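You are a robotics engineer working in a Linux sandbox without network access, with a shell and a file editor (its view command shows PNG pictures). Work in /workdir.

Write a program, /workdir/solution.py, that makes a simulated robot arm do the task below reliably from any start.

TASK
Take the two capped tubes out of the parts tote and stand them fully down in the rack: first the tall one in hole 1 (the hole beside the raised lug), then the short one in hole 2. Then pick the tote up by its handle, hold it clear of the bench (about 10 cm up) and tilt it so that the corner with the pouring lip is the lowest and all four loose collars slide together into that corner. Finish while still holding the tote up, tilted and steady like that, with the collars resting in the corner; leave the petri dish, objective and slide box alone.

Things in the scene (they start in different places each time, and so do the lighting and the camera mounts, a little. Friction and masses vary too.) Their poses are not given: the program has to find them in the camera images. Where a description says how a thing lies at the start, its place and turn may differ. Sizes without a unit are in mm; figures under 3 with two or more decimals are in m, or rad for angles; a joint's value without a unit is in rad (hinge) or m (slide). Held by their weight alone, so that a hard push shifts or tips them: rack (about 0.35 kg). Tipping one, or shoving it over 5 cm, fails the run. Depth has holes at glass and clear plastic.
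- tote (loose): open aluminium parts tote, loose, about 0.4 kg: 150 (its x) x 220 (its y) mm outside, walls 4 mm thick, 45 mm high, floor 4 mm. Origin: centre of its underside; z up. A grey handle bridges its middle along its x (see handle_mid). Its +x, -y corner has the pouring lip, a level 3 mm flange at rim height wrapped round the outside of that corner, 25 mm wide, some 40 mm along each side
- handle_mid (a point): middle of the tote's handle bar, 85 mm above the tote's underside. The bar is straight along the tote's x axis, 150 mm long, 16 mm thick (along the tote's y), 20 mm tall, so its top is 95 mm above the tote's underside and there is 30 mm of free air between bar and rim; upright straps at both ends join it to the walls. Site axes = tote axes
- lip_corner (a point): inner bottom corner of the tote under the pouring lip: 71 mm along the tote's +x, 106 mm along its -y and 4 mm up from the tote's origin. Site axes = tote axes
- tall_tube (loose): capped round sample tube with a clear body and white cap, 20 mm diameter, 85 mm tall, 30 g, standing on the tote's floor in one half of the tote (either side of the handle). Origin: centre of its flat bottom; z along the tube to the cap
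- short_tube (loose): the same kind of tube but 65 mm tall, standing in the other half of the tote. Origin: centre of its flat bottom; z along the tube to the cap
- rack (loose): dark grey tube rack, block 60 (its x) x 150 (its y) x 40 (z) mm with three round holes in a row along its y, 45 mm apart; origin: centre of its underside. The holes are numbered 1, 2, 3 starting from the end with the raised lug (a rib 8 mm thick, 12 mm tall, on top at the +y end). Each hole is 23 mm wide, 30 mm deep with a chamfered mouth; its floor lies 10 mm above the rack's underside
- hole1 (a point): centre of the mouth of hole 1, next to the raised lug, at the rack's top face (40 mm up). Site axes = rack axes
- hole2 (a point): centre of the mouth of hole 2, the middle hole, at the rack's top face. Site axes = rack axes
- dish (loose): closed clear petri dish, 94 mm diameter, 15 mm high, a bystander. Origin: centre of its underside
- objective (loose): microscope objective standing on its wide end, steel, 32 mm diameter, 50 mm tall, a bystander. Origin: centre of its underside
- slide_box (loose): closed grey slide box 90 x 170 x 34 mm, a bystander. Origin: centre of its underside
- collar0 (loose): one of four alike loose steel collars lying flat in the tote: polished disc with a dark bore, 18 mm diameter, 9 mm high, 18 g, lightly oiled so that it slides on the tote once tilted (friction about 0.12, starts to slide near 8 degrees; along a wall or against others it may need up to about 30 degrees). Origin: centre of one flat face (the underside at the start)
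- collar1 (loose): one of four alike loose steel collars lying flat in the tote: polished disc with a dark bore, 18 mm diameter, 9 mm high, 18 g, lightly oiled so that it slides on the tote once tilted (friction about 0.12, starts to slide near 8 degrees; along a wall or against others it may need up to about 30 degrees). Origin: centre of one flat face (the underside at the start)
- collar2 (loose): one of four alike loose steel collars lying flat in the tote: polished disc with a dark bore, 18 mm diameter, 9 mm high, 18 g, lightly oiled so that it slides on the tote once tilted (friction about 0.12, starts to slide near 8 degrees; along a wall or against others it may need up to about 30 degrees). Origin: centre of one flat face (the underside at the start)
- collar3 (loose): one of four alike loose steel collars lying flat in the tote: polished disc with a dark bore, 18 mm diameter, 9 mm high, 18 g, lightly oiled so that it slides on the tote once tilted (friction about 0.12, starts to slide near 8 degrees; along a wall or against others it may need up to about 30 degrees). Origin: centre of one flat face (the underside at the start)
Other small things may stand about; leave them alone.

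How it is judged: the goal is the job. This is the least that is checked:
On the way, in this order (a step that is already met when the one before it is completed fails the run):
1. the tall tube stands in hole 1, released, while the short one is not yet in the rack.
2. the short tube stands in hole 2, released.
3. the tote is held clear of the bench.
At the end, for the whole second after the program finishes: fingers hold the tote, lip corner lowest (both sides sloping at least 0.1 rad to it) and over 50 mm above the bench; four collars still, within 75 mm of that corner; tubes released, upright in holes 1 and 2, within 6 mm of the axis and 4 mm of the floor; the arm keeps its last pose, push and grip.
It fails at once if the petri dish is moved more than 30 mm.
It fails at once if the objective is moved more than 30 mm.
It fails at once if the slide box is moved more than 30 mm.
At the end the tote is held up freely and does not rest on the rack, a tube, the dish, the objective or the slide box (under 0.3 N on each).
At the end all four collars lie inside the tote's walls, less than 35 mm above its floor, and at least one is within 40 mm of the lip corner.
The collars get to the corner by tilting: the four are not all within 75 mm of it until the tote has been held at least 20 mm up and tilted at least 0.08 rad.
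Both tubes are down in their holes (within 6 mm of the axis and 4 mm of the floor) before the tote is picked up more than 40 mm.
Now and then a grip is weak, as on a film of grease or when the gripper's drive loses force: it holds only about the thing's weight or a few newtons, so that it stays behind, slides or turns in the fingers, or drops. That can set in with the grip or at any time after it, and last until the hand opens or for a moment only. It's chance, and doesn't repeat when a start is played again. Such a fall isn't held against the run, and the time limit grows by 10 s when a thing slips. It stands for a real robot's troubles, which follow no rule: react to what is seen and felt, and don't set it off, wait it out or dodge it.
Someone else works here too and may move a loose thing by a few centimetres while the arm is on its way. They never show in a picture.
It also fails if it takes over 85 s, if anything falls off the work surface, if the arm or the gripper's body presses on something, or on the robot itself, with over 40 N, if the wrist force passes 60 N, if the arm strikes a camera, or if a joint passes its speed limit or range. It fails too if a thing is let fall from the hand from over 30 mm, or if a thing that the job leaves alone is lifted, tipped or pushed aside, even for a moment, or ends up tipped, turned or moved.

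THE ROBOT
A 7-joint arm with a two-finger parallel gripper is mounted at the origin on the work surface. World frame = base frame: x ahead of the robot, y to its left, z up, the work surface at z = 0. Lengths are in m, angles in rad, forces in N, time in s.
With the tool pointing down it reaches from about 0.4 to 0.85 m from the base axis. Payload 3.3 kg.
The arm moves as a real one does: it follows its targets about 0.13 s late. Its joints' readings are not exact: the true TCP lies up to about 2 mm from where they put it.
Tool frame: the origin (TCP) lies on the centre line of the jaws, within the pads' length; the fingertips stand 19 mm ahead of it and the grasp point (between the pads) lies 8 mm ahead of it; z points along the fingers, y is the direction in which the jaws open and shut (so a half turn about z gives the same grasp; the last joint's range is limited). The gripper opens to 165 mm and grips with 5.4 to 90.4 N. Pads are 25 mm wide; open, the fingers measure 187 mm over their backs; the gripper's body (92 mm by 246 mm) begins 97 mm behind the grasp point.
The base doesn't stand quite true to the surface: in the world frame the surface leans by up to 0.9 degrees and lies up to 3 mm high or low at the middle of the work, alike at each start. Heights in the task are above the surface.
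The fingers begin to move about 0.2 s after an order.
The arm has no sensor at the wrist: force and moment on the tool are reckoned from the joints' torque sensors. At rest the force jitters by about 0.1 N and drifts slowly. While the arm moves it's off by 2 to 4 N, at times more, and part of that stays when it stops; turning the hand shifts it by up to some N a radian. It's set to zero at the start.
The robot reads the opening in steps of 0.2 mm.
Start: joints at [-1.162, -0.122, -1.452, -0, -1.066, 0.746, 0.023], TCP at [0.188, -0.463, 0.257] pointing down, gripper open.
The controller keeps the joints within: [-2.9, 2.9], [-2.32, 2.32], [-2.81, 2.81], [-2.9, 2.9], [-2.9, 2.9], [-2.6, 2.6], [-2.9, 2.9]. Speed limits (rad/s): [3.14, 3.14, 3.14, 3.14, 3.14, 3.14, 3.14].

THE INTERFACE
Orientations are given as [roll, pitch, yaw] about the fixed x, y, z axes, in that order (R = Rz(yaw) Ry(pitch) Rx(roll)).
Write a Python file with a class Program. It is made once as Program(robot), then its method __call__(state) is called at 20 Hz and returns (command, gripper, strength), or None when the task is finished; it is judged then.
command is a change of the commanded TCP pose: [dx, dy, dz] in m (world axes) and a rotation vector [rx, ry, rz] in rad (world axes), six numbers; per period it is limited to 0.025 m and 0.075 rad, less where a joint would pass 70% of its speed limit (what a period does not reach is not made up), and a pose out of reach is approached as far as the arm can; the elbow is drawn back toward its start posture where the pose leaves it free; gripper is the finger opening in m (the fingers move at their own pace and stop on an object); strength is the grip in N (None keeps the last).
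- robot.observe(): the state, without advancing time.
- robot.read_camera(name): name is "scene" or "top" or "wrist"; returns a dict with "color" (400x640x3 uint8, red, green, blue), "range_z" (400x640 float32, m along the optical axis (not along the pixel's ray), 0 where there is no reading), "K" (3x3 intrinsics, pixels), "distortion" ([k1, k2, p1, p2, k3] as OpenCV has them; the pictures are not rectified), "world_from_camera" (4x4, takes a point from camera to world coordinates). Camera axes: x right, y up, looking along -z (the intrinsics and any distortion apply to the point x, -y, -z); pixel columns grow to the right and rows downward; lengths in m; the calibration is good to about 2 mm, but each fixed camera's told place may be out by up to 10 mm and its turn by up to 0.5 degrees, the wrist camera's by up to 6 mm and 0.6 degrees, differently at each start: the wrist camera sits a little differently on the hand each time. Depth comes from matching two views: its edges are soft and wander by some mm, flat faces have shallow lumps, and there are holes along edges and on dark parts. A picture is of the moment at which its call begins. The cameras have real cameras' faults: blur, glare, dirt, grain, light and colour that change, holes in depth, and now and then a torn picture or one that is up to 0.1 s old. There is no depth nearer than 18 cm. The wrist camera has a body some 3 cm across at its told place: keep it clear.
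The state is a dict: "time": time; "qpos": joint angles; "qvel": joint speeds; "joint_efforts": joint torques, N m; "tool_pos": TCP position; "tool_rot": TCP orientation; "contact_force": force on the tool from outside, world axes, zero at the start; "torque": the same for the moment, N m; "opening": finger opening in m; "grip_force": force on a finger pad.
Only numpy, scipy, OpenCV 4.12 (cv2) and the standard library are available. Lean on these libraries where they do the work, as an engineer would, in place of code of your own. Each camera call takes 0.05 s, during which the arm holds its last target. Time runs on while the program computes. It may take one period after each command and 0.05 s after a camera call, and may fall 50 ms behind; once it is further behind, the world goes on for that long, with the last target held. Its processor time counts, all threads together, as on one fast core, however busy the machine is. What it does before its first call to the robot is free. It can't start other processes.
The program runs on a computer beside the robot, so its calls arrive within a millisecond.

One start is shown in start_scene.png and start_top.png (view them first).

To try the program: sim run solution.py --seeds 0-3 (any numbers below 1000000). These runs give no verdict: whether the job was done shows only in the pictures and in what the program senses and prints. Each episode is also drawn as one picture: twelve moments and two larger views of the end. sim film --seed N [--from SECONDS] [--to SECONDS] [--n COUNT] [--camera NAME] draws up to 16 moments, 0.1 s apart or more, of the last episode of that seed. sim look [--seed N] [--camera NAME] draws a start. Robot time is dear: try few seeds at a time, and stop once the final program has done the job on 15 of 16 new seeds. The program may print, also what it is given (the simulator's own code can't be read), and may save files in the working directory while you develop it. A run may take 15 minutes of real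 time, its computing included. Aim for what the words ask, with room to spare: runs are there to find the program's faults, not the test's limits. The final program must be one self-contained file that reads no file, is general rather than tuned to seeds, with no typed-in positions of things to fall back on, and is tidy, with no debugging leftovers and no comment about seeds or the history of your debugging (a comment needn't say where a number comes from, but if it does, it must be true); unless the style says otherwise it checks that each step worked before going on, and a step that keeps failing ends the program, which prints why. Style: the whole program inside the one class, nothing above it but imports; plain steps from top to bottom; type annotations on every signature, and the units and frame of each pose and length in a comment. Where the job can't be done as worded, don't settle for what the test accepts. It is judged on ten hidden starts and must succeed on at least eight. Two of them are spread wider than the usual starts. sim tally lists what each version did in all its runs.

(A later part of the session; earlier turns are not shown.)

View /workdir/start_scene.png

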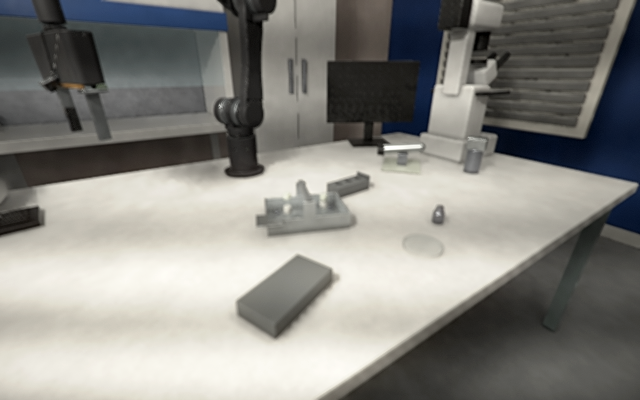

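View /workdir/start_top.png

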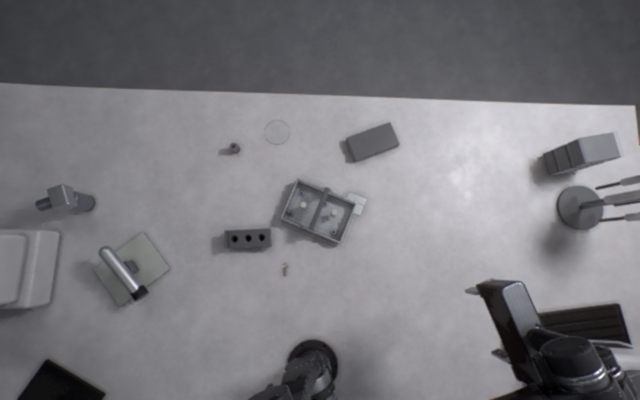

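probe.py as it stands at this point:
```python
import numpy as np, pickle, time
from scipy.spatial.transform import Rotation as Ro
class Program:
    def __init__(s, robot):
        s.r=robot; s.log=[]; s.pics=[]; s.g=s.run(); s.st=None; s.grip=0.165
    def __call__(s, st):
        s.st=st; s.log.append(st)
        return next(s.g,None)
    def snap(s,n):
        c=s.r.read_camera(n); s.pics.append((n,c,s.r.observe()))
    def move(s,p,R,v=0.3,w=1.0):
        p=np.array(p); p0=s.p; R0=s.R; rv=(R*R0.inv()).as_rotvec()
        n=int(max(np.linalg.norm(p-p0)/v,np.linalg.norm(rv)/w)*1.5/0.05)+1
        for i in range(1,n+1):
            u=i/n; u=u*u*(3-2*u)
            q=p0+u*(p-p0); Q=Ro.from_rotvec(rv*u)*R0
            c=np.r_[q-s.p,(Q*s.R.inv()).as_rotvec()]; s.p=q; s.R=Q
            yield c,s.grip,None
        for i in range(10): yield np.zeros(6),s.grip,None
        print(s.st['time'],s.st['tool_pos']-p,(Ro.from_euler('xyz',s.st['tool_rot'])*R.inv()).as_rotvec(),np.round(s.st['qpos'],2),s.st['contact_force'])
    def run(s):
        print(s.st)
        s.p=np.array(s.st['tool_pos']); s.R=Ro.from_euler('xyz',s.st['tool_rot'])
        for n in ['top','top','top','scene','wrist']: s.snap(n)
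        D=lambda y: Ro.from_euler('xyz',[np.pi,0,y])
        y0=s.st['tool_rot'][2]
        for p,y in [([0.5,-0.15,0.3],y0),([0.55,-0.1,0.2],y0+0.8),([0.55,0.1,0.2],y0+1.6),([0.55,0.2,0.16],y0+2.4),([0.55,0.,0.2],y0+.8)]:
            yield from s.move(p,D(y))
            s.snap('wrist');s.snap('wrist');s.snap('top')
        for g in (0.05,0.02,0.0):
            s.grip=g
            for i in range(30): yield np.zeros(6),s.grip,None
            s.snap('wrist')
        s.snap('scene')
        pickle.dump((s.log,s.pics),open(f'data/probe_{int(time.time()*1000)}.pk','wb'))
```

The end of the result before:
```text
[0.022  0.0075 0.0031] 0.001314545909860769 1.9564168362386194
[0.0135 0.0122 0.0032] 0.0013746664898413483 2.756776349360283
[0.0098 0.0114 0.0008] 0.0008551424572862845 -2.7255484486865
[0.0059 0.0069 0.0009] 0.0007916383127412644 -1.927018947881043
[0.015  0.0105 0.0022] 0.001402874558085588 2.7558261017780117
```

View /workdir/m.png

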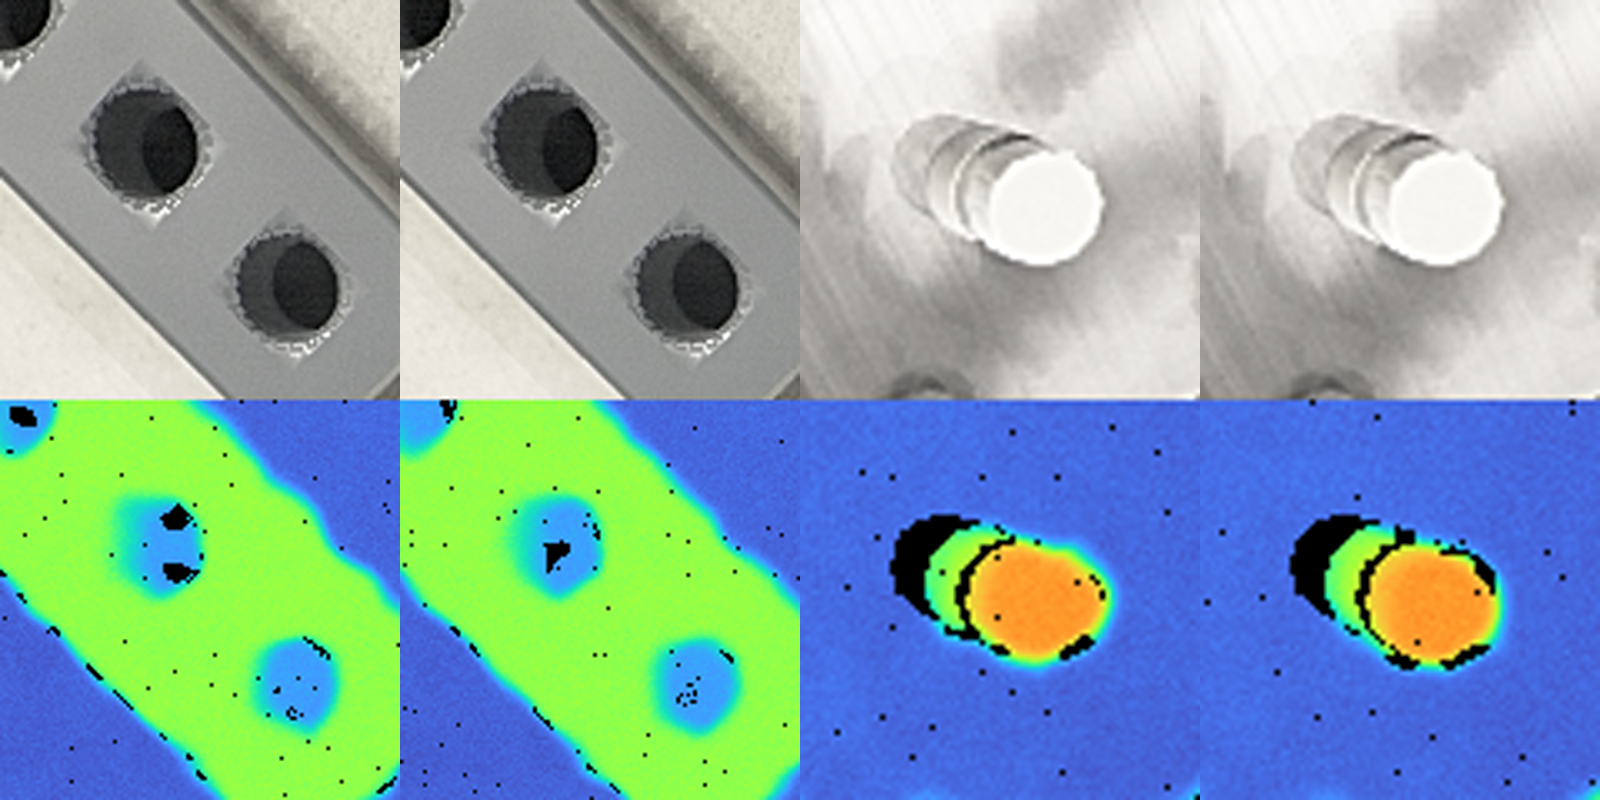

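```bash
cd /workdir; python3 - <<'E'
import pickle,glob,numpy as np
np.set_printoptions(precision=4,suppress=True,linewidth=150)
log,pics=pickle.load(open(sorted(glob.glob('data/probe*'))[0],'rb'))
for s in log:
    if s['time']<.6 or 2.3<s['time']<3.05 or 6.1<s['time']<6.8 or 11.8<s['time']<12.7: print(round(s['time'],2),s['tool_pos'],s['tool_rot'],np.abs(s['qvel']).max().round(4),s['opening'])
E
```

```text
0.0 [ 0.1895 -0.4621  0.2549] [ 3.14   -0.0037  1.9585] 0.0019 0.16528299999999999
0.3 [ 0.1895 -0.462   0.2549] [ 3.14   -0.0038  1.9587] 0.0009 0.16528299999999999
0.35 [ 0.1895 -0.462   0.2549] [ 3.14   -0.0038  1.9586] 0.0076 0.16528299999999999
0.4 [ 0.1897 -0.4619  0.2549] [ 3.14   -0.0037  1.958 ] 0.033 0.16528299999999999
0.45 [ 0.1902 -0.4617  0.2556] [ 3.14   -0.0023  1.9569] 0.0567 0.16528299999999999
0.5 [ 0.1908 -0.4607  0.2565] [ 3.1415 -0.0009  1.9533] 0.1957 0.16508599999999998
0.55 [ 0.1937 -0.458   0.2573] [ 3.1413 -0.0004  1.9513] 0.1695 0.16508599999999998
2.35 [ 0.4848 -0.1615  0.3001] [-3.1394  0.0015  1.962 ] 0.2193 0.16508599999999998
2.4 [ 0.489  -0.158   0.3008] [-3.1396  0.002   1.9611] 0.1798 0.16508599999999998
2.45 [ 0.4924 -0.1551  0.3014] [-3.1398  0.0025  1.9603] 0.1401 0.16508599999999998
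2.5 [ 0.495  -0.1531  0.3018] [-3.1399  0.0028  1.9597] 0.0991 0.16508599999999998
2.55 [ 0.4967 -0.1518  0.3021] [-3.1399  0.003   1.959 ] 0.0611 0.16508599999999998
2.6 [ 0.4976 -0.1512  0.3022] [-3.1397  0.0031  1.9583] 0.0336 0.16508599999999998
2.65 [ 0.498  -0.1511  0.3023] [-3.1394  0.0032  1.9576] 0.0161 0.16508599999999998
2.7 [ 0.4981 -0.1512  0.3024] [-3.1393  0.0034  1.957 ] 0.0087 0.16508599999999998
2.75 [ 0.4982 -0.1513  0.3025] [-3.1393  0.0035  1.9567] 0.0039 0.16508599999999998
2.8 [ 0.4983 -0.1513  0.3025] [-3.1394  0.0036  1.9565] 0.0027 0.16508599999999998
2.85 [ 0.4984 -0.1513  0.3025] [-3.1395  0.0037  1.9565] 0.0027 0.16508599999999998
2.9 [ 0.4985 -0.1513  0.3026] [-3.1396  0.0037  1.9564] 0.0021 0.16508599999999998
2.95 [ 0.4985 -0.1513  0.3025] [-3.1396  0.0037  1.9564] 0.0018 0.16508599999999998
3.0 [ 0.4985 -0.1513  0.3026] [-3.1397  0.0038  1.9564] 0.0021 0.16508599999999998
6.15 [0.5468 0.0836 0.2009] [-3.1413  0.002  -2.7904] 0.2984 0.16508599999999998
6.2 [0.5468 0.0898 0.2009] [-3.1413  0.002  -2.7661] 0.2342 0.16508599999999998
6.25 [0.5469 0.0944 0.2011] [-3.1414  0.0021 -2.7479] 0.1683 0.16508599999999998
6.3 [0.5472 0.0974 0.2014] [-3.1412  0.0025 -2.7358] 0.1023 0.16508599999999998
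6.35 [0.5475 0.0989 0.2017] [-3.1411  0.0029 -2.7294] 0.0525 0.16508599999999998
6.4 [0.5477 0.0994 0.2019] [-3.141   0.0031 -2.7267] 0.024 0.16508599999999998
6.45 [0.5479 0.0995 0.2021] [-3.141   0.0033 -2.7257] 0.0121 0.16508599999999998
6.5 [0.5481 0.0995 0.2022] [-3.1409  0.0033 -2.7255] 0.0071 0.16508599999999998
6.55 [0.5482 0.0995 0.2023] [-3.1409  0.0035 -2.7255] 0.0058 0.16508599999999998
6.6 [0.5483 0.0995 0.2024] [-3.1409  0.0035 -2.7255] 0.0042 0.16508599999999998
6.65 [0.5484 0.0994 0.2024] [-3.1407  0.0036 -2.7255] 0.0048 0.16508599999999998
6.7 [0.5484 0.0994 0.2025] [-3.1405  0.0036 -2.7255] 0.0031 0.16508599999999998
6.75 [0.5485 0.0994 0.2025] [-3.1404  0.0036 -2.7255] 0.0028 0.16508599999999998
11.85 [ 0.5487 -0.0013  0.2026] [-3.14    0.0036  2.756 ] 0.0016 0.16508599999999998
11.9 [ 0.5487 -0.0013  0.2026] [-3.1401  0.0037  2.756 ] 0.0018 0.16508599999999998
11.95 [ 0.5487 -0.0013  0.2026] [-3.14    0.0037  2.7561] 0.0018 0.16508599999999998
12.0 [ 0.5487 -0.0013  0.2026] [-3.14    0.0037  2.7561] 0.0017 0.16508599999999998
12.05 [ 0.5487 -0.0013  0.2026] [-3.14    0.0037  2.7563] 0.0008 0.15917599999999998
12.1 [ 0.5487 -0.0013  0.2026] [-3.14    0.0037  2.7562] 0.0015 0.148538
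12.15 [ 0.5487 -0.0013  0.2026] [-3.14    0.0037  2.7563] 0.0008 0.136324
12.2 [ 0.5487 -0.0013  0.2026] [-3.14    0.0037  2.7563] 0.0007 0.123322
12.25 [ 0.5487 -0.0013  0.2026] [-3.14    0.0037  2.7564] 0.0013 0.110123
12.3 [ 0.5487 -0.0013  0.2026] [-3.14    0.0037  2.7563] 0.0019 0.096924
12.35 [ 0.5487 -0.0013  0.2026] [-3.14    0.0037  2.7564] 0.0015 0.083725
12.4 [ 0.5487 -0.0013  0.2026] [-3.1401  0.0037  2.7563] 0.0017 0.07052599999999999
12.45 [ 0.5487 -0.0013  0.2026] [-3.14    0.0038  2.7564] 0.0008 0.058311999999999996
12.5 [ 0.5487 -0.0013  0.2026] [-3.14    0.0037  2.7564] 0.0011 0.052795999999999996
12.55 [ 0.5487 -0.0013  0.2026] [-3.14    0.0037  2.7564] 0.0031 0.051023
12.6 [ 0.5486 -0.0013  0.2026] [-3.14    0.0036  2.7564] 0.0008 0.050432
12.65 [ 0.5486 -0.0013  0.2026] [-3.1399  0.0035  2.7564] 0.0007 0.050038
```

```bash
cd /workdir; cat > solution.py <<'E'
from typing import Any, Generator

import cv2
import numpy as np
from scipy.optimize import least_squares
from scipy.spatial.transform import Rotation


class Program:
    """Rack the two tubes, then lift the tote and tilt its collars into the lip corner.

    Units are m, rad, N and s. Unless a comment says otherwise, places are in the bench frame:
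    the world frame shifted and leaned so that the measured work surface is z = 0.
    A hand pose is [x, y, z, tilt_x, tilt_y, yaw]: the TCP, pointing down, turned by yaw about z
    and then tilted by the rotation vector (tilt_x, tilt_y, 0). A thing's pose is the same six
    numbers for its origin, standing upright. Each step is a generator that yields one command
    per period.
    """

    Steps = Generator[tuple, None, Any]

    class Failure(Exception):
        """A step kept failing."""

    PERIOD = 0.05  # s
    TRIES = 4
    # Solid boxes [x0, x1, y0, y1, z0, z1], m, in each thing's own frame.
    TOTE = 1e-3 * np.array([
        [-75, 75, -110, 110, 0, 4], [-75, -71, -110, 110, 0, 45], [71, 75, -110, 110, 0, 45],
        [-75, 75, -110, -106, 0, 45], [-75, 75, 106, 110, 0, 45], [-75, 75, -8, 8, 75, 95],
        [-75, -71, -8, 8, 45, 75], [71, 75, -8, 8, 45, 75],
        [75, 100, -135, -70, 42, 45], [35, 75, -135, -110, 42, 45]])
    RACK = 1e-3 * np.array([[-30, 30, -75, 75, 0, 40], [-30, 30, 67, 75, 40, 52]])
    HOLES = np.array([[0, 0.045, 0.04], [0, 0, 0.04], [0, -0.045, 0.04]])  # mouths, m, rack frame
    HOLE_FLOOR = 0.010  # m above the bench
    LIP_CORNER = np.array([0.071, -0.106, 0.004])  # m, tote frame
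    LENGTHS = (0.085, 0.065)  # m: the tubes for holes 1 and 2
    TUBE_BITE = 0.006  # m from a cap's top down to the TCP
    CARRY = 0.115  # m: height of the lowest point of a carried tube
    HANDLE_GRASP = 0.080  # m: TCP above the tote's underside

    def __init__(self, robot: Any) -> None:
        self.robot = robot
        self.state = robot.observe()
        self.bench_from_world = np.eye(4)
        self.mount_fix = np.eye(4)  # true wrist camera pose from the told one, tool frame
        self.rays: dict[str, np.ndarray] = {}  # per pixel at unit depth, camera frame
        self.pose = np.zeros(6)  # commanded hand pose
        self.pose[5] = self.state["tool_rot"][2]
        self.pose = self.measured_pose()
        self.opening, self.strength = self.state["opening"], 20.0  # commanded m, N
        self.tote, self.rack = np.zeros(6), np.zeros(6)  # poses, set from the pictures
        self.steps = self.job()

    def __call__(self, state: dict) -> tuple | None:
        self.state = state
        try:
            return next(self.steps, None)
        except self.Failure as reason:
            self.say(f"giving up: {reason}")
            return None

    def say(self, text: str) -> None:
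        print(f"{self.state['time']:5.1f} s  {text}")

    # ------------------------------------------------------------------ the job

    def job(self) -> Steps:
        self.survey()
        yield from self.calibrate()
        for index in range(2):
            yield from self.rack_tube(index)
        yield from self.pour()

    def survey(self) -> None:
        view = self.look("top")
        centre = np.array([0.55, 0.0])
        self.tote = self.search(view, self.TOTE, centre, 0.55)
        self.rack = self.search(view, self.RACK, centre, 0.55)
        self.say(f"tote {self.tote} rack {self.rack}")

    def calibrate(self) -> Steps:
        self.opening = 0.05
        for _ in range(self.TRIES):
            first = self.reachable_yaw(self.rack[:2], self.rack[5] + np.pi / 2, np.pi)
            second = first + np.pi * (1 if self.wrist_turn(self.rack[:2], first) > 0 else -1)
            views = []
            for yaw in (first, second):
                yield from self.move(self.viewpoint(self.rack[:2], yaw, 0.35))
                views.append(self.look("wrist"))
                self.rack = self.find_rack(views[-1])
            turns = [view["hand"][:3, :3] for view in views]
            # Each view reads the true value plus the mount's error, turned with the hand.
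            system = np.vstack([np.hstack([np.eye(2), turn[:2, :2]]) for turn in turns])
            slopes = np.linalg.solve(system, np.concatenate([view["plane"][:2] for view in views]))
            fix = np.eye(4)
            fix[:3, :3] = Rotation.from_rotvec([slopes[3], -slopes[2], 0]).as_matrix()
            self.mount_fix = fix @ self.mount_fix
            level = np.eye(4)
            level[:3, :3] = Rotation.from_rotvec([-slopes[1], slopes[0], 0]).as_matrix()
            self.bench_from_world = level @ self.bench_from_world
            places = [self.find_rack(self.unproject(view))[:2] for view in views]
            offset = np.linalg.solve(system, np.concatenate(places))[2:]
            self.mount_fix[:2, 3] -= offset
            self.bench_from_world[2, 3] -= np.mean([view["plane"] @ [*self.rack[:2], 1] for view in views])
            self.rack = self.find_rack(self.unproject(views[1]))
            self.pose = self.measured_pose()
            self.say(f"calib slopes {slopes} offset {offset} {self.bench_from_world[2,3]} rack {self.rack}")
            if np.linalg.norm(offset) < 0.011:
                return
        raise self.Failure("calibration")

    def rack_tube(self, index: int) -> Steps:
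        length = self.LENGTHS[index]
        for _ in range(self.TRIES):
            if not (yield from self.pick_tube(length)):
                continue
            if (yield from self.insert_tube(index)):
                return
        raise self.Failure("tube")

    def pick_tube(self, length: float) -> Steps:
        yaw = self.reachable_yaw(self.tote[:2], self.tote[5] + np.pi / 2, np.pi)
        self.opening = 0.055
        yield from self.move(self.viewpoint(self.tote[:2], yaw, 0.42))
        view = self.look("wrist")
        self.tote = self.find_tote(view)
        cap = self.find_cap(view, length)
        self.say(f"tote {self.tote} cap {cap}")
        if cap is None:
            return False
        yield from self.move(self.viewpoint(cap[:2], yaw, 0.33))
        cap = self.find_cap(self.look("wrist"), length)
        self.say(f"cap {cap}")
        if cap is None:
            return False
        yield from self.move([*cap[:2], 0.13, 0, 0, yaw])
        self.look("wrist")
        if not (yield from self.move([*cap[:2], cap[2] - self.TUBE_BITE, 0, 0, yaw], 0.1, guard=8)):
            self.say("bump")
        yield from self.close(20)
        self.say(f"closed {self.state['opening']} {self.state['grip_force']}")
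        yield from self.move([*cap[:2], self.CARRY + length - self.TUBE_BITE, 0, 0, yaw], 0.2, settle=False)
        return self.state["opening"] > 0.012

    def insert_tube(self, index: int) -> Steps:
        drop = self.LENGTHS[index] - self.TUBE_BITE
        hole = self.place(self.rack, self.HOLES[index])
        yaw = self.reachable_yaw(hole[:2], self.rack[5] + np.pi / 2, np.pi)
        yield from self.move(self.viewpoint(hole[:2], yaw, self.CARRY + drop + 0.19))
        self.rack = self.find_rack(self.look("wrist"))
        hole = self.place(self.rack, self.HOLES[index])
        self.say(f"hole {hole} opening {self.state['opening']}")
        if self.state["opening"] < 0.012:
            return False
        yield from self.move([*hole[:2], self.pose[2], 0, 0, yaw], settle=False)
        yield from self.move([*hole[:2], 0.055 + drop, 0, 0, yaw])
        self.look("wrist")
        free = yield from self.move([*hole[:2], self.HOLE_FLOOR + drop - 0.002, 0, 0, yaw], 0.04, guard=6)
        self.say(f"inserted {free} {self.measured_pose()[2] - drop} {self.state['contact_force']}")
        yield from self.release(0.05)
        yield from self.move([*hole[:2], 0.14, 0, 0, yaw], settle=False)
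        yield from self.move(self.viewpoint(hole[:2], yaw, 0.35))
        view = self.look("wrist")
        self.rack = self.find_rack(view)
        cap = self.find_cap(view, self.LENGTHS[index])
        self.say(f"cap {cap} hole {self.place(self.rack, self.HOLES[index])}")
        return cap is not None

    def pour(self) -> Steps:
        yaw = self.reachable_yaw(self.tote[:2], self.tote[5] + np.pi, 2 * np.pi)
        if abs(self.wrist_turn(self.tote[:2], yaw)) > 2.6:
            yaw = self.reachable_yaw(self.tote[:2], self.tote[5], 2 * np.pi)
        self.opening = 0.09
        yield from self.move(self.viewpoint(self.tote[:2], yaw, 0.40))
        self.tote = self.find_tote(self.look("wrist"))
        yaw += (self.tote[5] - yaw + np.pi / 2) % np.pi - np.pi / 2
        yield from self.move([*self.tote[:2], 0.13, 0, 0, yaw])
        self.look("wrist")
        yield from self.move([*self.tote[:2], self.HANDLE_GRASP, 0, 0, yaw], 0.1, guard=8)
        yield from self.close(80)
        self.say(f"closed {self.state['opening']} {self.state['grip_force']}")
        self.look("wrist")
        yield from self.move([*self.tote[:2], self.HANDLE_GRASP + 0.1, 0, 0, yaw], 0.12)
        self.look("wrist")
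        down = Rotation.from_euler("z", self.tote[5]).apply([1, -1, 0]) / np.sqrt(2)
        tilt = 0.56 * np.cross([0, 0, 1], down)
        corner = Rotation.from_rotvec(tilt).apply(self.place(self.tote, self.LIP_CORNER) - [*self.tote[:2], self.HANDLE_GRASP])
        yield from self.move([*self.tote[:2], 0.1 - corner[2], *tilt[:2], yaw], 0.1, 0.35)
        yield from self.wait(1.0)
        self.look("wrist")
        self.say(f"end {self.measured_pose()} {self.pose} {self.state['qpos']}")

    # ------------------------------------------------------------------ frames

    @staticmethod
    def attitude(pose: np.ndarray) -> Rotation:
        """The tilt and yaw of a pose as one rotation."""
        return Rotation.from_rotvec([pose[3], pose[4], 0]) * Rotation.from_rotvec([0, 0, pose[5]])

    def place(self, pose: np.ndarray, local: np.ndarray) -> np.ndarray:
        """Points (m) given in the frame of a thing at pose, in the bench frame."""
        return self.attitude(pose).apply(local) + pose[:3]

    def world_from_tool(self) -> np.ndarray:
        """The measured tool pose, 4x4, world frame."""
        hand = np.eye(4)
        hand[:3, :3] = Rotation.from_euler("xyz", self.state["tool_rot"]).as_matrix()
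        hand[:3, 3] = self.state["tool_pos"]
        return hand

    def measured_pose(self) -> np.ndarray:
        """The measured hand pose, with its yaw on the same turn as the commanded one."""
        hand = self.bench_from_world @ self.world_from_tool()
        tilt = Rotation.align_vectors(hand[:3, 2], [0, 0, -1])[0]
        heading = tilt.inv().apply(hand[:3, 0])
        yaw = self.pose[5] + self.wrap(np.arctan2(heading[1], heading[0]) - self.pose[5])
        return np.array([*hand[:3, 3], *tilt.as_rotvec()[:2], yaw])

    @staticmethod
    def wrap(angle: float, period: float = 2 * np.pi) -> float:
        """The angle (rad) brought within half a period of zero."""
        return (angle + period / 2) % period - period / 2

    @staticmethod
    def wrist_turn(xy: np.ndarray, yaw: float) -> float:
        """The last joint's angle (rad) with the hand pointing down over xy (m) at this yaw."""
        return np.arctan2(xy[1], xy[0]) + np.pi - yaw

    def reachable_yaw(self, xy: np.ndarray, yaw: float, period: float) -> float:
        """Of the yaws a whole number of periods (rad) from this one, the nearest that the wrist can take."""
        options = yaw + period * np.arange(-6, 7)
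        excess = np.maximum(np.abs(self.wrist_turn(xy, options)) - 2.3, 0)
        return options[np.argmin(100 * excess + np.abs(options - self.pose[5]))]

    def viewpoint(self, xy: np.ndarray, yaw: float, height: float) -> np.ndarray:
        """The hand pose that puts the wrist camera at this height (m) straight over xy (m)."""
        pose = np.array([0, 0, 0, 0, 0, yaw])
        pose[:3] = [*xy, height] - self.attitude(pose).apply([-0.077, 0.021, 0.19])
        return pose

    # ------------------------------------------------------------------ motion

    def command(self, start: np.ndarray, end: np.ndarray) -> tuple:
        """The command that shifts the arm's target by the difference of two hand poses."""
        to_world = self.bench_from_world[:3, :3].T
        turn = (self.attitude(end) * self.attitude(start).inv()).as_rotvec()
        return np.r_[to_world @ (end[:3] - start[:3]), to_world @ turn], self.opening, self.strength

    def wait(self, seconds: float) -> Steps:
        for _ in range(round(seconds / self.PERIOD)):
            yield self.command(self.pose, self.pose)

    def move(self, goal: Any, speed: float = 0.4, spin: float = 1.4, settle: bool = True, guard: float = 20.0) -> Steps:
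        start, goal = self.pose.copy(), np.array(goal, float)
        distance, angle = np.linalg.norm((goal - start)[:3]), np.linalg.norm((goal - start)[3:])
        cruise = max(distance / speed, angle / spin, self.PERIOD)  # s
        ramp = min(0.35, np.sqrt(cruise * 0.35))
        window = np.hanning(int(np.ceil(ramp / self.PERIOD)) + 2)[1:-1]
        shares = np.cumsum(np.convolve(np.ones(int(np.ceil(cruise / self.PERIOD))), window))
        ends = np.array([start, goal])
        radii, bearings = np.hypot(ends[:, 0], ends[:, 1]), np.arctan2(ends[:, 1], ends[:, 0])
        rest_force = self.state["contact_force"][2]
        for share in shares / shares[-1]:
            pose = start + share * (goal - start)
            bearing = np.interp(share, [0, 1], bearings)
            pose[:2] = np.interp(share, [0, 1], radii) * np.array([np.cos(bearing), np.sin(bearing)])
            yield self.command(self.pose, pose)
            self.pose = pose
            if self.state["contact_force"][2] - rest_force > guard:
                here = self.measured_pose()
                yield self.command(self.pose, here)
                self.pose = here
                yield from self.wait(0.2)
                return False
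        if settle:
            for _ in range(4):
                yield from self.wait(0.2)
                for _ in range(10):
                    if np.abs(self.state["qvel"]).max() < 0.015:
                        break
                    yield from self.wait(self.PERIOD)
                here = self.measured_pose()
                error = goal - here
                if guard < 20 or (np.linalg.norm(error[:3]) < 0.0008 and np.linalg.norm(error[3:]) < 0.006):
                    break
                yield self.command(here, goal)
        return True

    def close(self, strength: float) -> Steps:
        self.opening, self.strength = 0.0, strength
        yield from self.wait(0.35)
        for _ in range(30):
            before = self.state["opening"]
            yield from self.wait(0.1)
            if abs(self.state["opening"] - before) < 0.0005:
                break

    def release(self, opening: float) -> Steps:
        self.opening = opening
        for _ in range(30):
            yield from self.wait(self.PERIOD)
            if self.state["opening"] > opening - 0.008:
                break

    # ------------------------------------------------------------------ vision

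    def look(self, camera: str) -> dict:
        """The per-pixel median of three pictures, which removes a torn one, with its points."""
        shots = [self.robot.read_camera(camera) for _ in range(3)]
        self.state = self.robot.observe()
        view = dict(shots[-1], camera=camera, hand=self.world_from_tool())
        for key in ("color", "range_z"):
            a, b, c = (shot[key] for shot in shots)
            view[key] = np.maximum(np.minimum(a, b), np.minimum(np.maximum(a, b), c))
        return self.unproject(view)

    def unproject(self, view: dict) -> dict:
        """Add to a view its camera pose, the bench plane it sees, and its points (m, NaN in holes)."""
        depth, camera = view["range_z"], view["world_from_camera"]
        if view["camera"] not in self.rays:
            pixels = np.indices(depth.shape, np.float32)[::-1].reshape(2, -1).T
            flat = cv2.undistortPoints(pixels[:, None].copy(), view["K"], np.array(view["distortion"]))[:, 0]
            self.rays[view["camera"]] = np.c_[flat[:, 0], -flat[:, 1], -np.ones(len(flat), np.float32)]
        if view["camera"] == "wrist":
            camera = view["hand"] @ self.mount_fix @ np.linalg.inv(view["hand"]) @ camera
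        camera = self.bench_from_world @ camera
        ranges = np.where(depth > 0, depth, np.nan).reshape(-1, 1)
        points = cv2.transform((self.rays[view["camera"]] * ranges)[:, None], camera[:3])[:, 0]
        sample = points[::23].astype(float)
        plane = np.zeros(3)  # z = plane . (x, y, 1)
        basis = np.c_[sample[:, :2], np.ones(len(sample))]
        for band in (0.025, 0.012, 0.006, 0.003, 0.002, 0.002):
            near = np.abs(sample[:, 2] - basis @ plane) < band
            if near.sum() > 300:
                plane = np.linalg.lstsq(basis[near], sample[near, 2], rcond=None)[0]
        view.update(pose=camera, plane=plane, points=points)
        return view

    def height_map(self, view: dict, centre: np.ndarray, half: float, cell: float) -> tuple[np.ndarray, np.ndarray]:
        """Heights (m) over a square round centre (m), rows along y and columns along x, and where they're known."""
        count = 2 * round(half / cell) + 1
        points = view["points"]
        points = points[(np.abs(points[:, 0] - centre[0]) < half) & (np.abs(points[:, 1] - centre[1]) < half)]
        column, row = (np.rint((points[:, :2] - centre) / cell).astype(int) + count // 2).T
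        heights = np.full(count * count, -1.0)
        np.maximum.at(heights, row * count + column, points[:, 2] - points[:, :2] @ view["plane"][:2] - view["plane"][2])
        heights = heights.reshape(count, count).astype(np.float32)
        known = (heights > -0.03) & (heights < 0.125)
        return np.where(known, heights, 0), known

    def search(self, view: dict, boxes: np.ndarray, centre: np.ndarray, half: float) -> np.ndarray:
        """The pose, within half (m) of centre (m), at which the boxes best explain the heights."""
        cell = 0.005
        reach = int(np.hypot(*np.abs(boxes[:, :4]).max(0).reshape(2, 2).max(1)) / cell) + 3
        heights, known = self.height_map(view, centre, half + 0.0, cell)
        x, y = np.meshgrid(*[np.arange(-reach, reach + 1) * cell] * 2)
        model = np.zeros(x.shape, np.float32)
        for x0, x1, y0, y1, _, top in boxes:
            inside = (x > x0 - 0.002) & (x < x1 + 0.002) & (y > y0 - 0.002) & (y < y1 + 0.002)
            model[inside] = np.maximum(model[inside], top)
        mask = cv2.dilate((model > 0).astype(np.float32), np.ones((7, 7), np.uint8))
        known = known.astype(np.float32)
        best = (np.inf, None)
        for degrees in range(0, 360, 6):
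            turn = cv2.getRotationMatrix2D((reach, reach), -degrees, 1)
            shape, region = (cv2.warpAffine(layer, turn, x.shape) for layer in (model, mask))
            seen = cv2.matchTemplate(known, shape ** 2, cv2.TM_CCORR)
            misfit = (cv2.matchTemplate(heights ** 2, region, cv2.TM_CCORR)
                      - 2 * cv2.matchTemplate(heights, shape, cv2.TM_CCORR) + seen)
            unseen = (shape ** 2).sum() - seen
            score, _, spot, _ = cv2.minMaxLoc((misfit + 0.5 * unseen) / (shape ** 2).sum())
            if score < best[0]:
                xy = centre + (np.array(spot) + reach - len(heights) // 2) * cell
                best = (score, np.array([*xy, 0, 0, 0, np.radians(degrees)]))
        self.say(f"   search {best[0]:.2f}")
        return best[1]

    def surface_distance(self, points: np.ndarray, boxes: np.ndarray, pose: np.ndarray) -> np.ndarray:
        """Signed distance (m) from each point to the boxes at pose."""
        local = ((points - pose[:3]) @ self.attitude(pose).as_matrix())[:, None]
        beyond = np.maximum(boxes[:, 0::2] - local, local - boxes[:, 1::2])
        return (np.linalg.norm(np.maximum(beyond, 0), axis=2) + np.minimum(beyond.max(2), 0)).min(1)

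    def fit(self, points: np.ndarray, boxes: np.ndarray, pose: np.ndarray, free: list[int]) -> np.ndarray:
        """The pose with its free entries adjusted so that the boxes meet the points (m) near them."""
        points = points[np.linalg.norm(points - pose[:3], axis=1) < 0.2]
        points = points[::len(points) // 3000 + 1]
        points = points[self.surface_distance(points, boxes, pose) < 0.012]
        points = points[::len(points) // 900 + 1]
        steps = np.eye(6)[free]
        fitted = least_squares(lambda change: self.surface_distance(points, boxes, pose + change @ steps),
                               np.zeros(len(free)), loss="cauchy", f_scale=0.002, max_nfev=15, ftol=1e-4,
                               x_scale=np.array([1, 1, 1, 10, 10, 10])[free])
        return pose + fitted.x @ steps

    def find_tote(self, view: dict) -> np.ndarray:
        pose = self.search(view, self.TOTE, self.tote[:2], 0.26)
        return self.fit(view["points"][view["points"][:, 2] > 0.02], self.TOTE, pose, [0, 1, 2, 5])

    def find_rack(self, view: dict) -> np.ndarray:
        pose = self.search(view, self.RACK, self.rack[:2], 0.18)
        heights, known = None, None
        local = self.attitude(pose).inv().apply(view["points"] - pose[:3])
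        mouths = []
        top = np.median(local[(np.abs(local[:, 0]) < 0.025) & (np.abs(local[:, 1]) < 0.06), 2])
        pose[2] = top - 0.04
        local[:, 2] -= pose[2]
        lug = local[(np.abs(local[:, 0]) < 0.03) & (np.abs(np.abs(local[:, 1]) - 0.071) < 0.012) & (np.abs(local[:, 2] - 0.052) < 0.005)]
        if (lug[:, 1] < 0).sum() > (lug[:, 1] > 0).sum():
            pose[5] += np.pi
        for _ in range(2):
            seen = [self.find_circle(view, self.place(pose, mouth - [0, 0, 0.002]), 0.0118, -1, 0.008) for mouth in self.HOLES]
            good = [i for i in range(3) if seen[i][1] > 0.4]
            if len(good) < 2:
                self.say(f"   few holes {seen}")
                break
            spots = np.array([seen[i][0][:2] for i in good])
            along = spots[0] - spots[-1]
            pose[5] = np.arctan2(along[1], along[0]) - np.pi / 2
            pose[:2] += spots.mean(0) - self.place(pose, self.HOLES[good])[:, :2].mean(0)
        self.say(f"   rack {pose} {[round(s[1], 2) for s in seen]} lug {(lug[:, 1] < 0).sum()} {(lug[:, 1] > 0).sum()}")
        return pose

    def find_circle(self, view: dict, centre: np.ndarray, radius: float, sign: int, reach: float) -> tuple[np.ndarray, float]:
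        cell = 0.0004
        rim, slack = round(radius / cell) + 6, round(reach / cell)
        axis = np.arange(-rim - slack, rim + slack + 1) * cell
        grid = np.dstack([*np.meshgrid(axis, axis), np.zeros((len(axis),) * 2)]) + centre
        local = (grid.reshape(-1, 3) - view["pose"][:3, 3]) @ view["pose"][:3, :3] * [1, -1, -1]
        pixels = cv2.projectPoints(local, np.zeros(3), np.zeros(3), view["K"], np.array(view["distortion"]))[0]
        grey = cv2.cvtColor(view["color"], cv2.COLOR_RGB2GRAY).astype(np.float32)
        patch = cv2.remap(grey, pixels.reshape(len(axis), -1, 2).astype(np.float32), None, cv2.INTER_LINEAR, borderMode=cv2.BORDER_REPLICATE)
        patch = cv2.GaussianBlur(np.log(patch + 10), (0, 0), 1.5)
        slope = np.dstack([cv2.Sobel(patch, cv2.CV_32F, 1, 0), cv2.Sobel(patch, cv2.CV_32F, 0, 1)])
        slope /= np.linalg.norm(slope, axis=2, keepdims=True) + 0.15
        offsets = np.dstack(np.meshgrid(*[np.arange(-rim, rim + 1) * cell] * 2))
        distance = np.linalg.norm(offsets, axis=2, keepdims=True) + 1e-9
        weight = np.exp(-0.5 * ((distance - radius) / 0.0007) ** 2)
        ring = (-sign * offsets / distance * weight / weight.sum()).astype(np.float32)
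        scores = cv2.matchTemplate(slope, ring, cv2.TM_CCORR)
        score = scores.max()
        peak = cv2.moments(np.maximum(scores - 0.9 * score, 0) + 1e-12)
        return centre + [(peak["m10"] / peak["m00"] - slack) * cell, (peak["m01"] / peak["m00"] - slack) * cell, 0], float(score)

    def find_cap(self, view: dict, length: float) -> np.ndarray | None:
        points = view["points"]
        level = (np.abs(points[:, 2] - length - 0.004) < 0.011).reshape(view["range_z"].shape).astype(np.uint8)
        count, labels = cv2.connectedComponents(cv2.morphologyEx(level, cv2.MORPH_OPEN, np.ones((3, 3), np.uint8)))
        for label in range(1, count):
            blob = points[labels.ravel() == label]
            top = np.percentile(blob[:, 2], 70)
            disc = blob[blob[:, 2] > top - 0.004]
            if len(disc) < 60:
                continue
            centre = np.array([*disc[:, :2].mean(0), top])
            spread = 2 * np.sqrt(np.linalg.eigvalsh(np.cov(disc[:, :2].T)))
            higher = (np.linalg.norm(points[:, :2] - centre[:2], axis=1) < 0.016) & (points[:, 2] > top + 0.005)
            if spread[0] > 0.006 and spread[1] < 0.013 and higher.sum() < 10:
                spot, score = self.find_circle(view, centre, 0.01, 1, 0.003)
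                self.say(f"   cap {centre} spread {spread} colour {(spot - centre)[:2] * 1000} {score:.2f}")
                return centre
        return None
E
cat > mkdev.sh <<'E'
#!/bin/bash
# dev.py = solution.py + a recorder
sed 's/^class Program:/class Base:/' solution.py > dev.py
cat >> dev.py <<'F'

import pickle, time
np.set_printoptions(precision=4, suppress=True, linewidth=160)
class Program(Base):
    def __init__(s, robot):
        s.log=[]; s.views=[]; super().__init__(robot)
    def look(s, *a, **k):
        v=super().look(*a, **k)
        s.views.append(dict({k:x for k,x in v.items() if k in ('color','range_z','K','distortion','world_from_camera','camera','hand')}, time=s.state['time'], bw=s.bench_from_world.copy(), fix=s.mount_fix.copy(), tote=None if s.tote is None else s.tote.copy(), rack=None if s.rack is None else s.rack.copy(), opening=s.state['opening']))
        return v
    def __call__(s, st):
        s.log.append(dict(st, cmd=s.pose.copy(), op=s.opening))
        try: r=super().__call__(st)
        except Exception:
            import traceback; print(traceback.format_exc()); r=None
        if r is None or (st['time']>84 and not hasattr(s,'sv')):
            s.sv=1
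            n=f'data/run_{int(time.time()*1000)%10**9}.pk'; print(n); pickle.dump((s.log,s.views),open(n,'wb'))
        return r
F
E
chmod +x mkdev.sh; ./mkdev.sh
cat > off.py <<'E'
import pickle,glob,cv2,numpy as np,time,importlib
import solution
np.set_printoptions(precision=4,suppress=True,linewidth=160)
class Fake:
    def observe(s): return dict(time=0,tool_pos=np.array([.19,-.46,.25]),tool_rot=np.array([3.14,0,1.96]),opening=.16,qpos=np.zeros(7))
def prog(): return solution.Program(Fake())
def load(p,v):
    v=dict(v);p.bench_from_world=v['bw'];p.mount_fix=v['fix'];p.tote=v['tote'];p.rack=v['rack'];p.state['time']=v['time'];return p.unproject(v)
def show(v,lo=-.01,hi=.11):
    h=cv2.applyColorMap(np.clip((np.nan_to_num(v['points'][:,2].reshape(400,640))-lo)/(hi-lo)*255,0,255).astype(np.uint8),cv2.COLORMAP_TURBO);h[v['range_z']==0]=0
    c=v['color'][...,::-1].copy();cv2.putText(c,f"{v['time']:.1f}",(5,25),0,.8,(0,255,255),2)
    return np.hstack([c,h])
E
python3 - <<'E'
from off import *
from scipy.spatial.transform import Rotation as Ro
log,pics=pickle.load(open(sorted(glob.glob('data/probe*'))[0],'rb'))
p=prog()
def mk(i):
    n,c,st=pics[i];p.state=st;return p.unproject(dict(c,camera=n,hand=p.world_from_tool()))
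t=time.process_time();v=mk(0);print(time.process_time()-t)
for b in (p.TOTE,p.RACK):
    t=time.process_time();r=p.search(v,b,np.array([.55,0]),.55);print(r,time.process_time()-t)
    if b is p.TOTE:p.tote=r
    else:p.rack=r
for i in (5,8,17,21):
    t=time.process_time();v=mk(i);print(p.find_tote(v),time.process_time()-t);t=time.process_time();p.find_cap(v,.085);p.find_cap(v,.065);print(time.process_time()-t)
for i in (11,14):
    t=time.process_time();v=mk(i);print(p.find_rack(v),time.process_time()-t)
E
```

```text
0.04101258899999993
  0.1 s     search 0.34
[ 0.495  -0.16    0.      0.      0.      4.8171] 0.06878995900000007
  0.1 s     search 0.10
[0.515  0.33   0.     0.     0.     0.4189] 0.0626477809999999
  3.0 s     search 0.56
[ 0.4936 -0.1548  0.0001  0.      0.      4.8413] 0.19258199200000004
  3.0 s     cap [ 0.5358 -0.1307  0.0703] spread [0.0068 0.009 ] colour [0.4873 1.6641] 0.56
0.029401134999999856
  4.9 s     search 0.92
[ 0.4812 -0.0879  0.      0.      0.      4.8384] 0.1451311679999998
  4.9 s     cap [ 0.4295 -0.1718  0.0875] spread [0.0078 0.0091] colour [-2.4194 -0.3075] 0.47
  4.9 s     cap [ 0.5363 -0.1324  0.0701] spread [0.0071 0.009 ] colour [-1.876   0.0525] 0.62
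0.03211302799999993
 11.7 s     search 0.92
[ 0.491  -0.1579 -0.0012  0.      0.      4.8541] 0.15371379699999999
 11.7 s     cap [ 0.43   -0.172   0.0868] spread [0.0086 0.0092] colour [-1.6157 -0.1526] 0.50
 11.7 s     cap [ 0.5363 -0.1313  0.0689] spread [0.0077 0.0096] colour [-1.3933 -0.3528] 0.55
0.03801462099999986
 14.9 s     search 0.93
[ 0.4912 -0.1578 -0.0014  0.      0.      4.8514] 0.14960098200000016
 14.9 s     cap [ 0.4301 -0.1721  0.0865] spread [0.0081 0.0093] colour [-1.932  -0.0454] 0.52
 14.9 s     cap [ 0.5359 -0.1307  0.069 ] spread [0.0073 0.0093] colour [-0.8994 -0.9534] 0.55
0.03684245399999986
  6.8 s     search 0.11
  6.8 s     rack [ 0.5005  0.3266  0.0035  0.      0.     -2.7358] [0.78, 0.76, 0.55] lug 0 0
[ 0.5005  0.3266  0.0035  0.      0.     -2.7358] 0.26164070299999986
  8.7 s     search 0.14
  8.7 s     rack [0.5039 0.3243 0.0024 0.     0.     0.4072] [0.8, 0.8, 0.79] lug 553 0
[0.5039 0.3243 0.0024 0.     0.     0.4072] 0.2677881850000001
```

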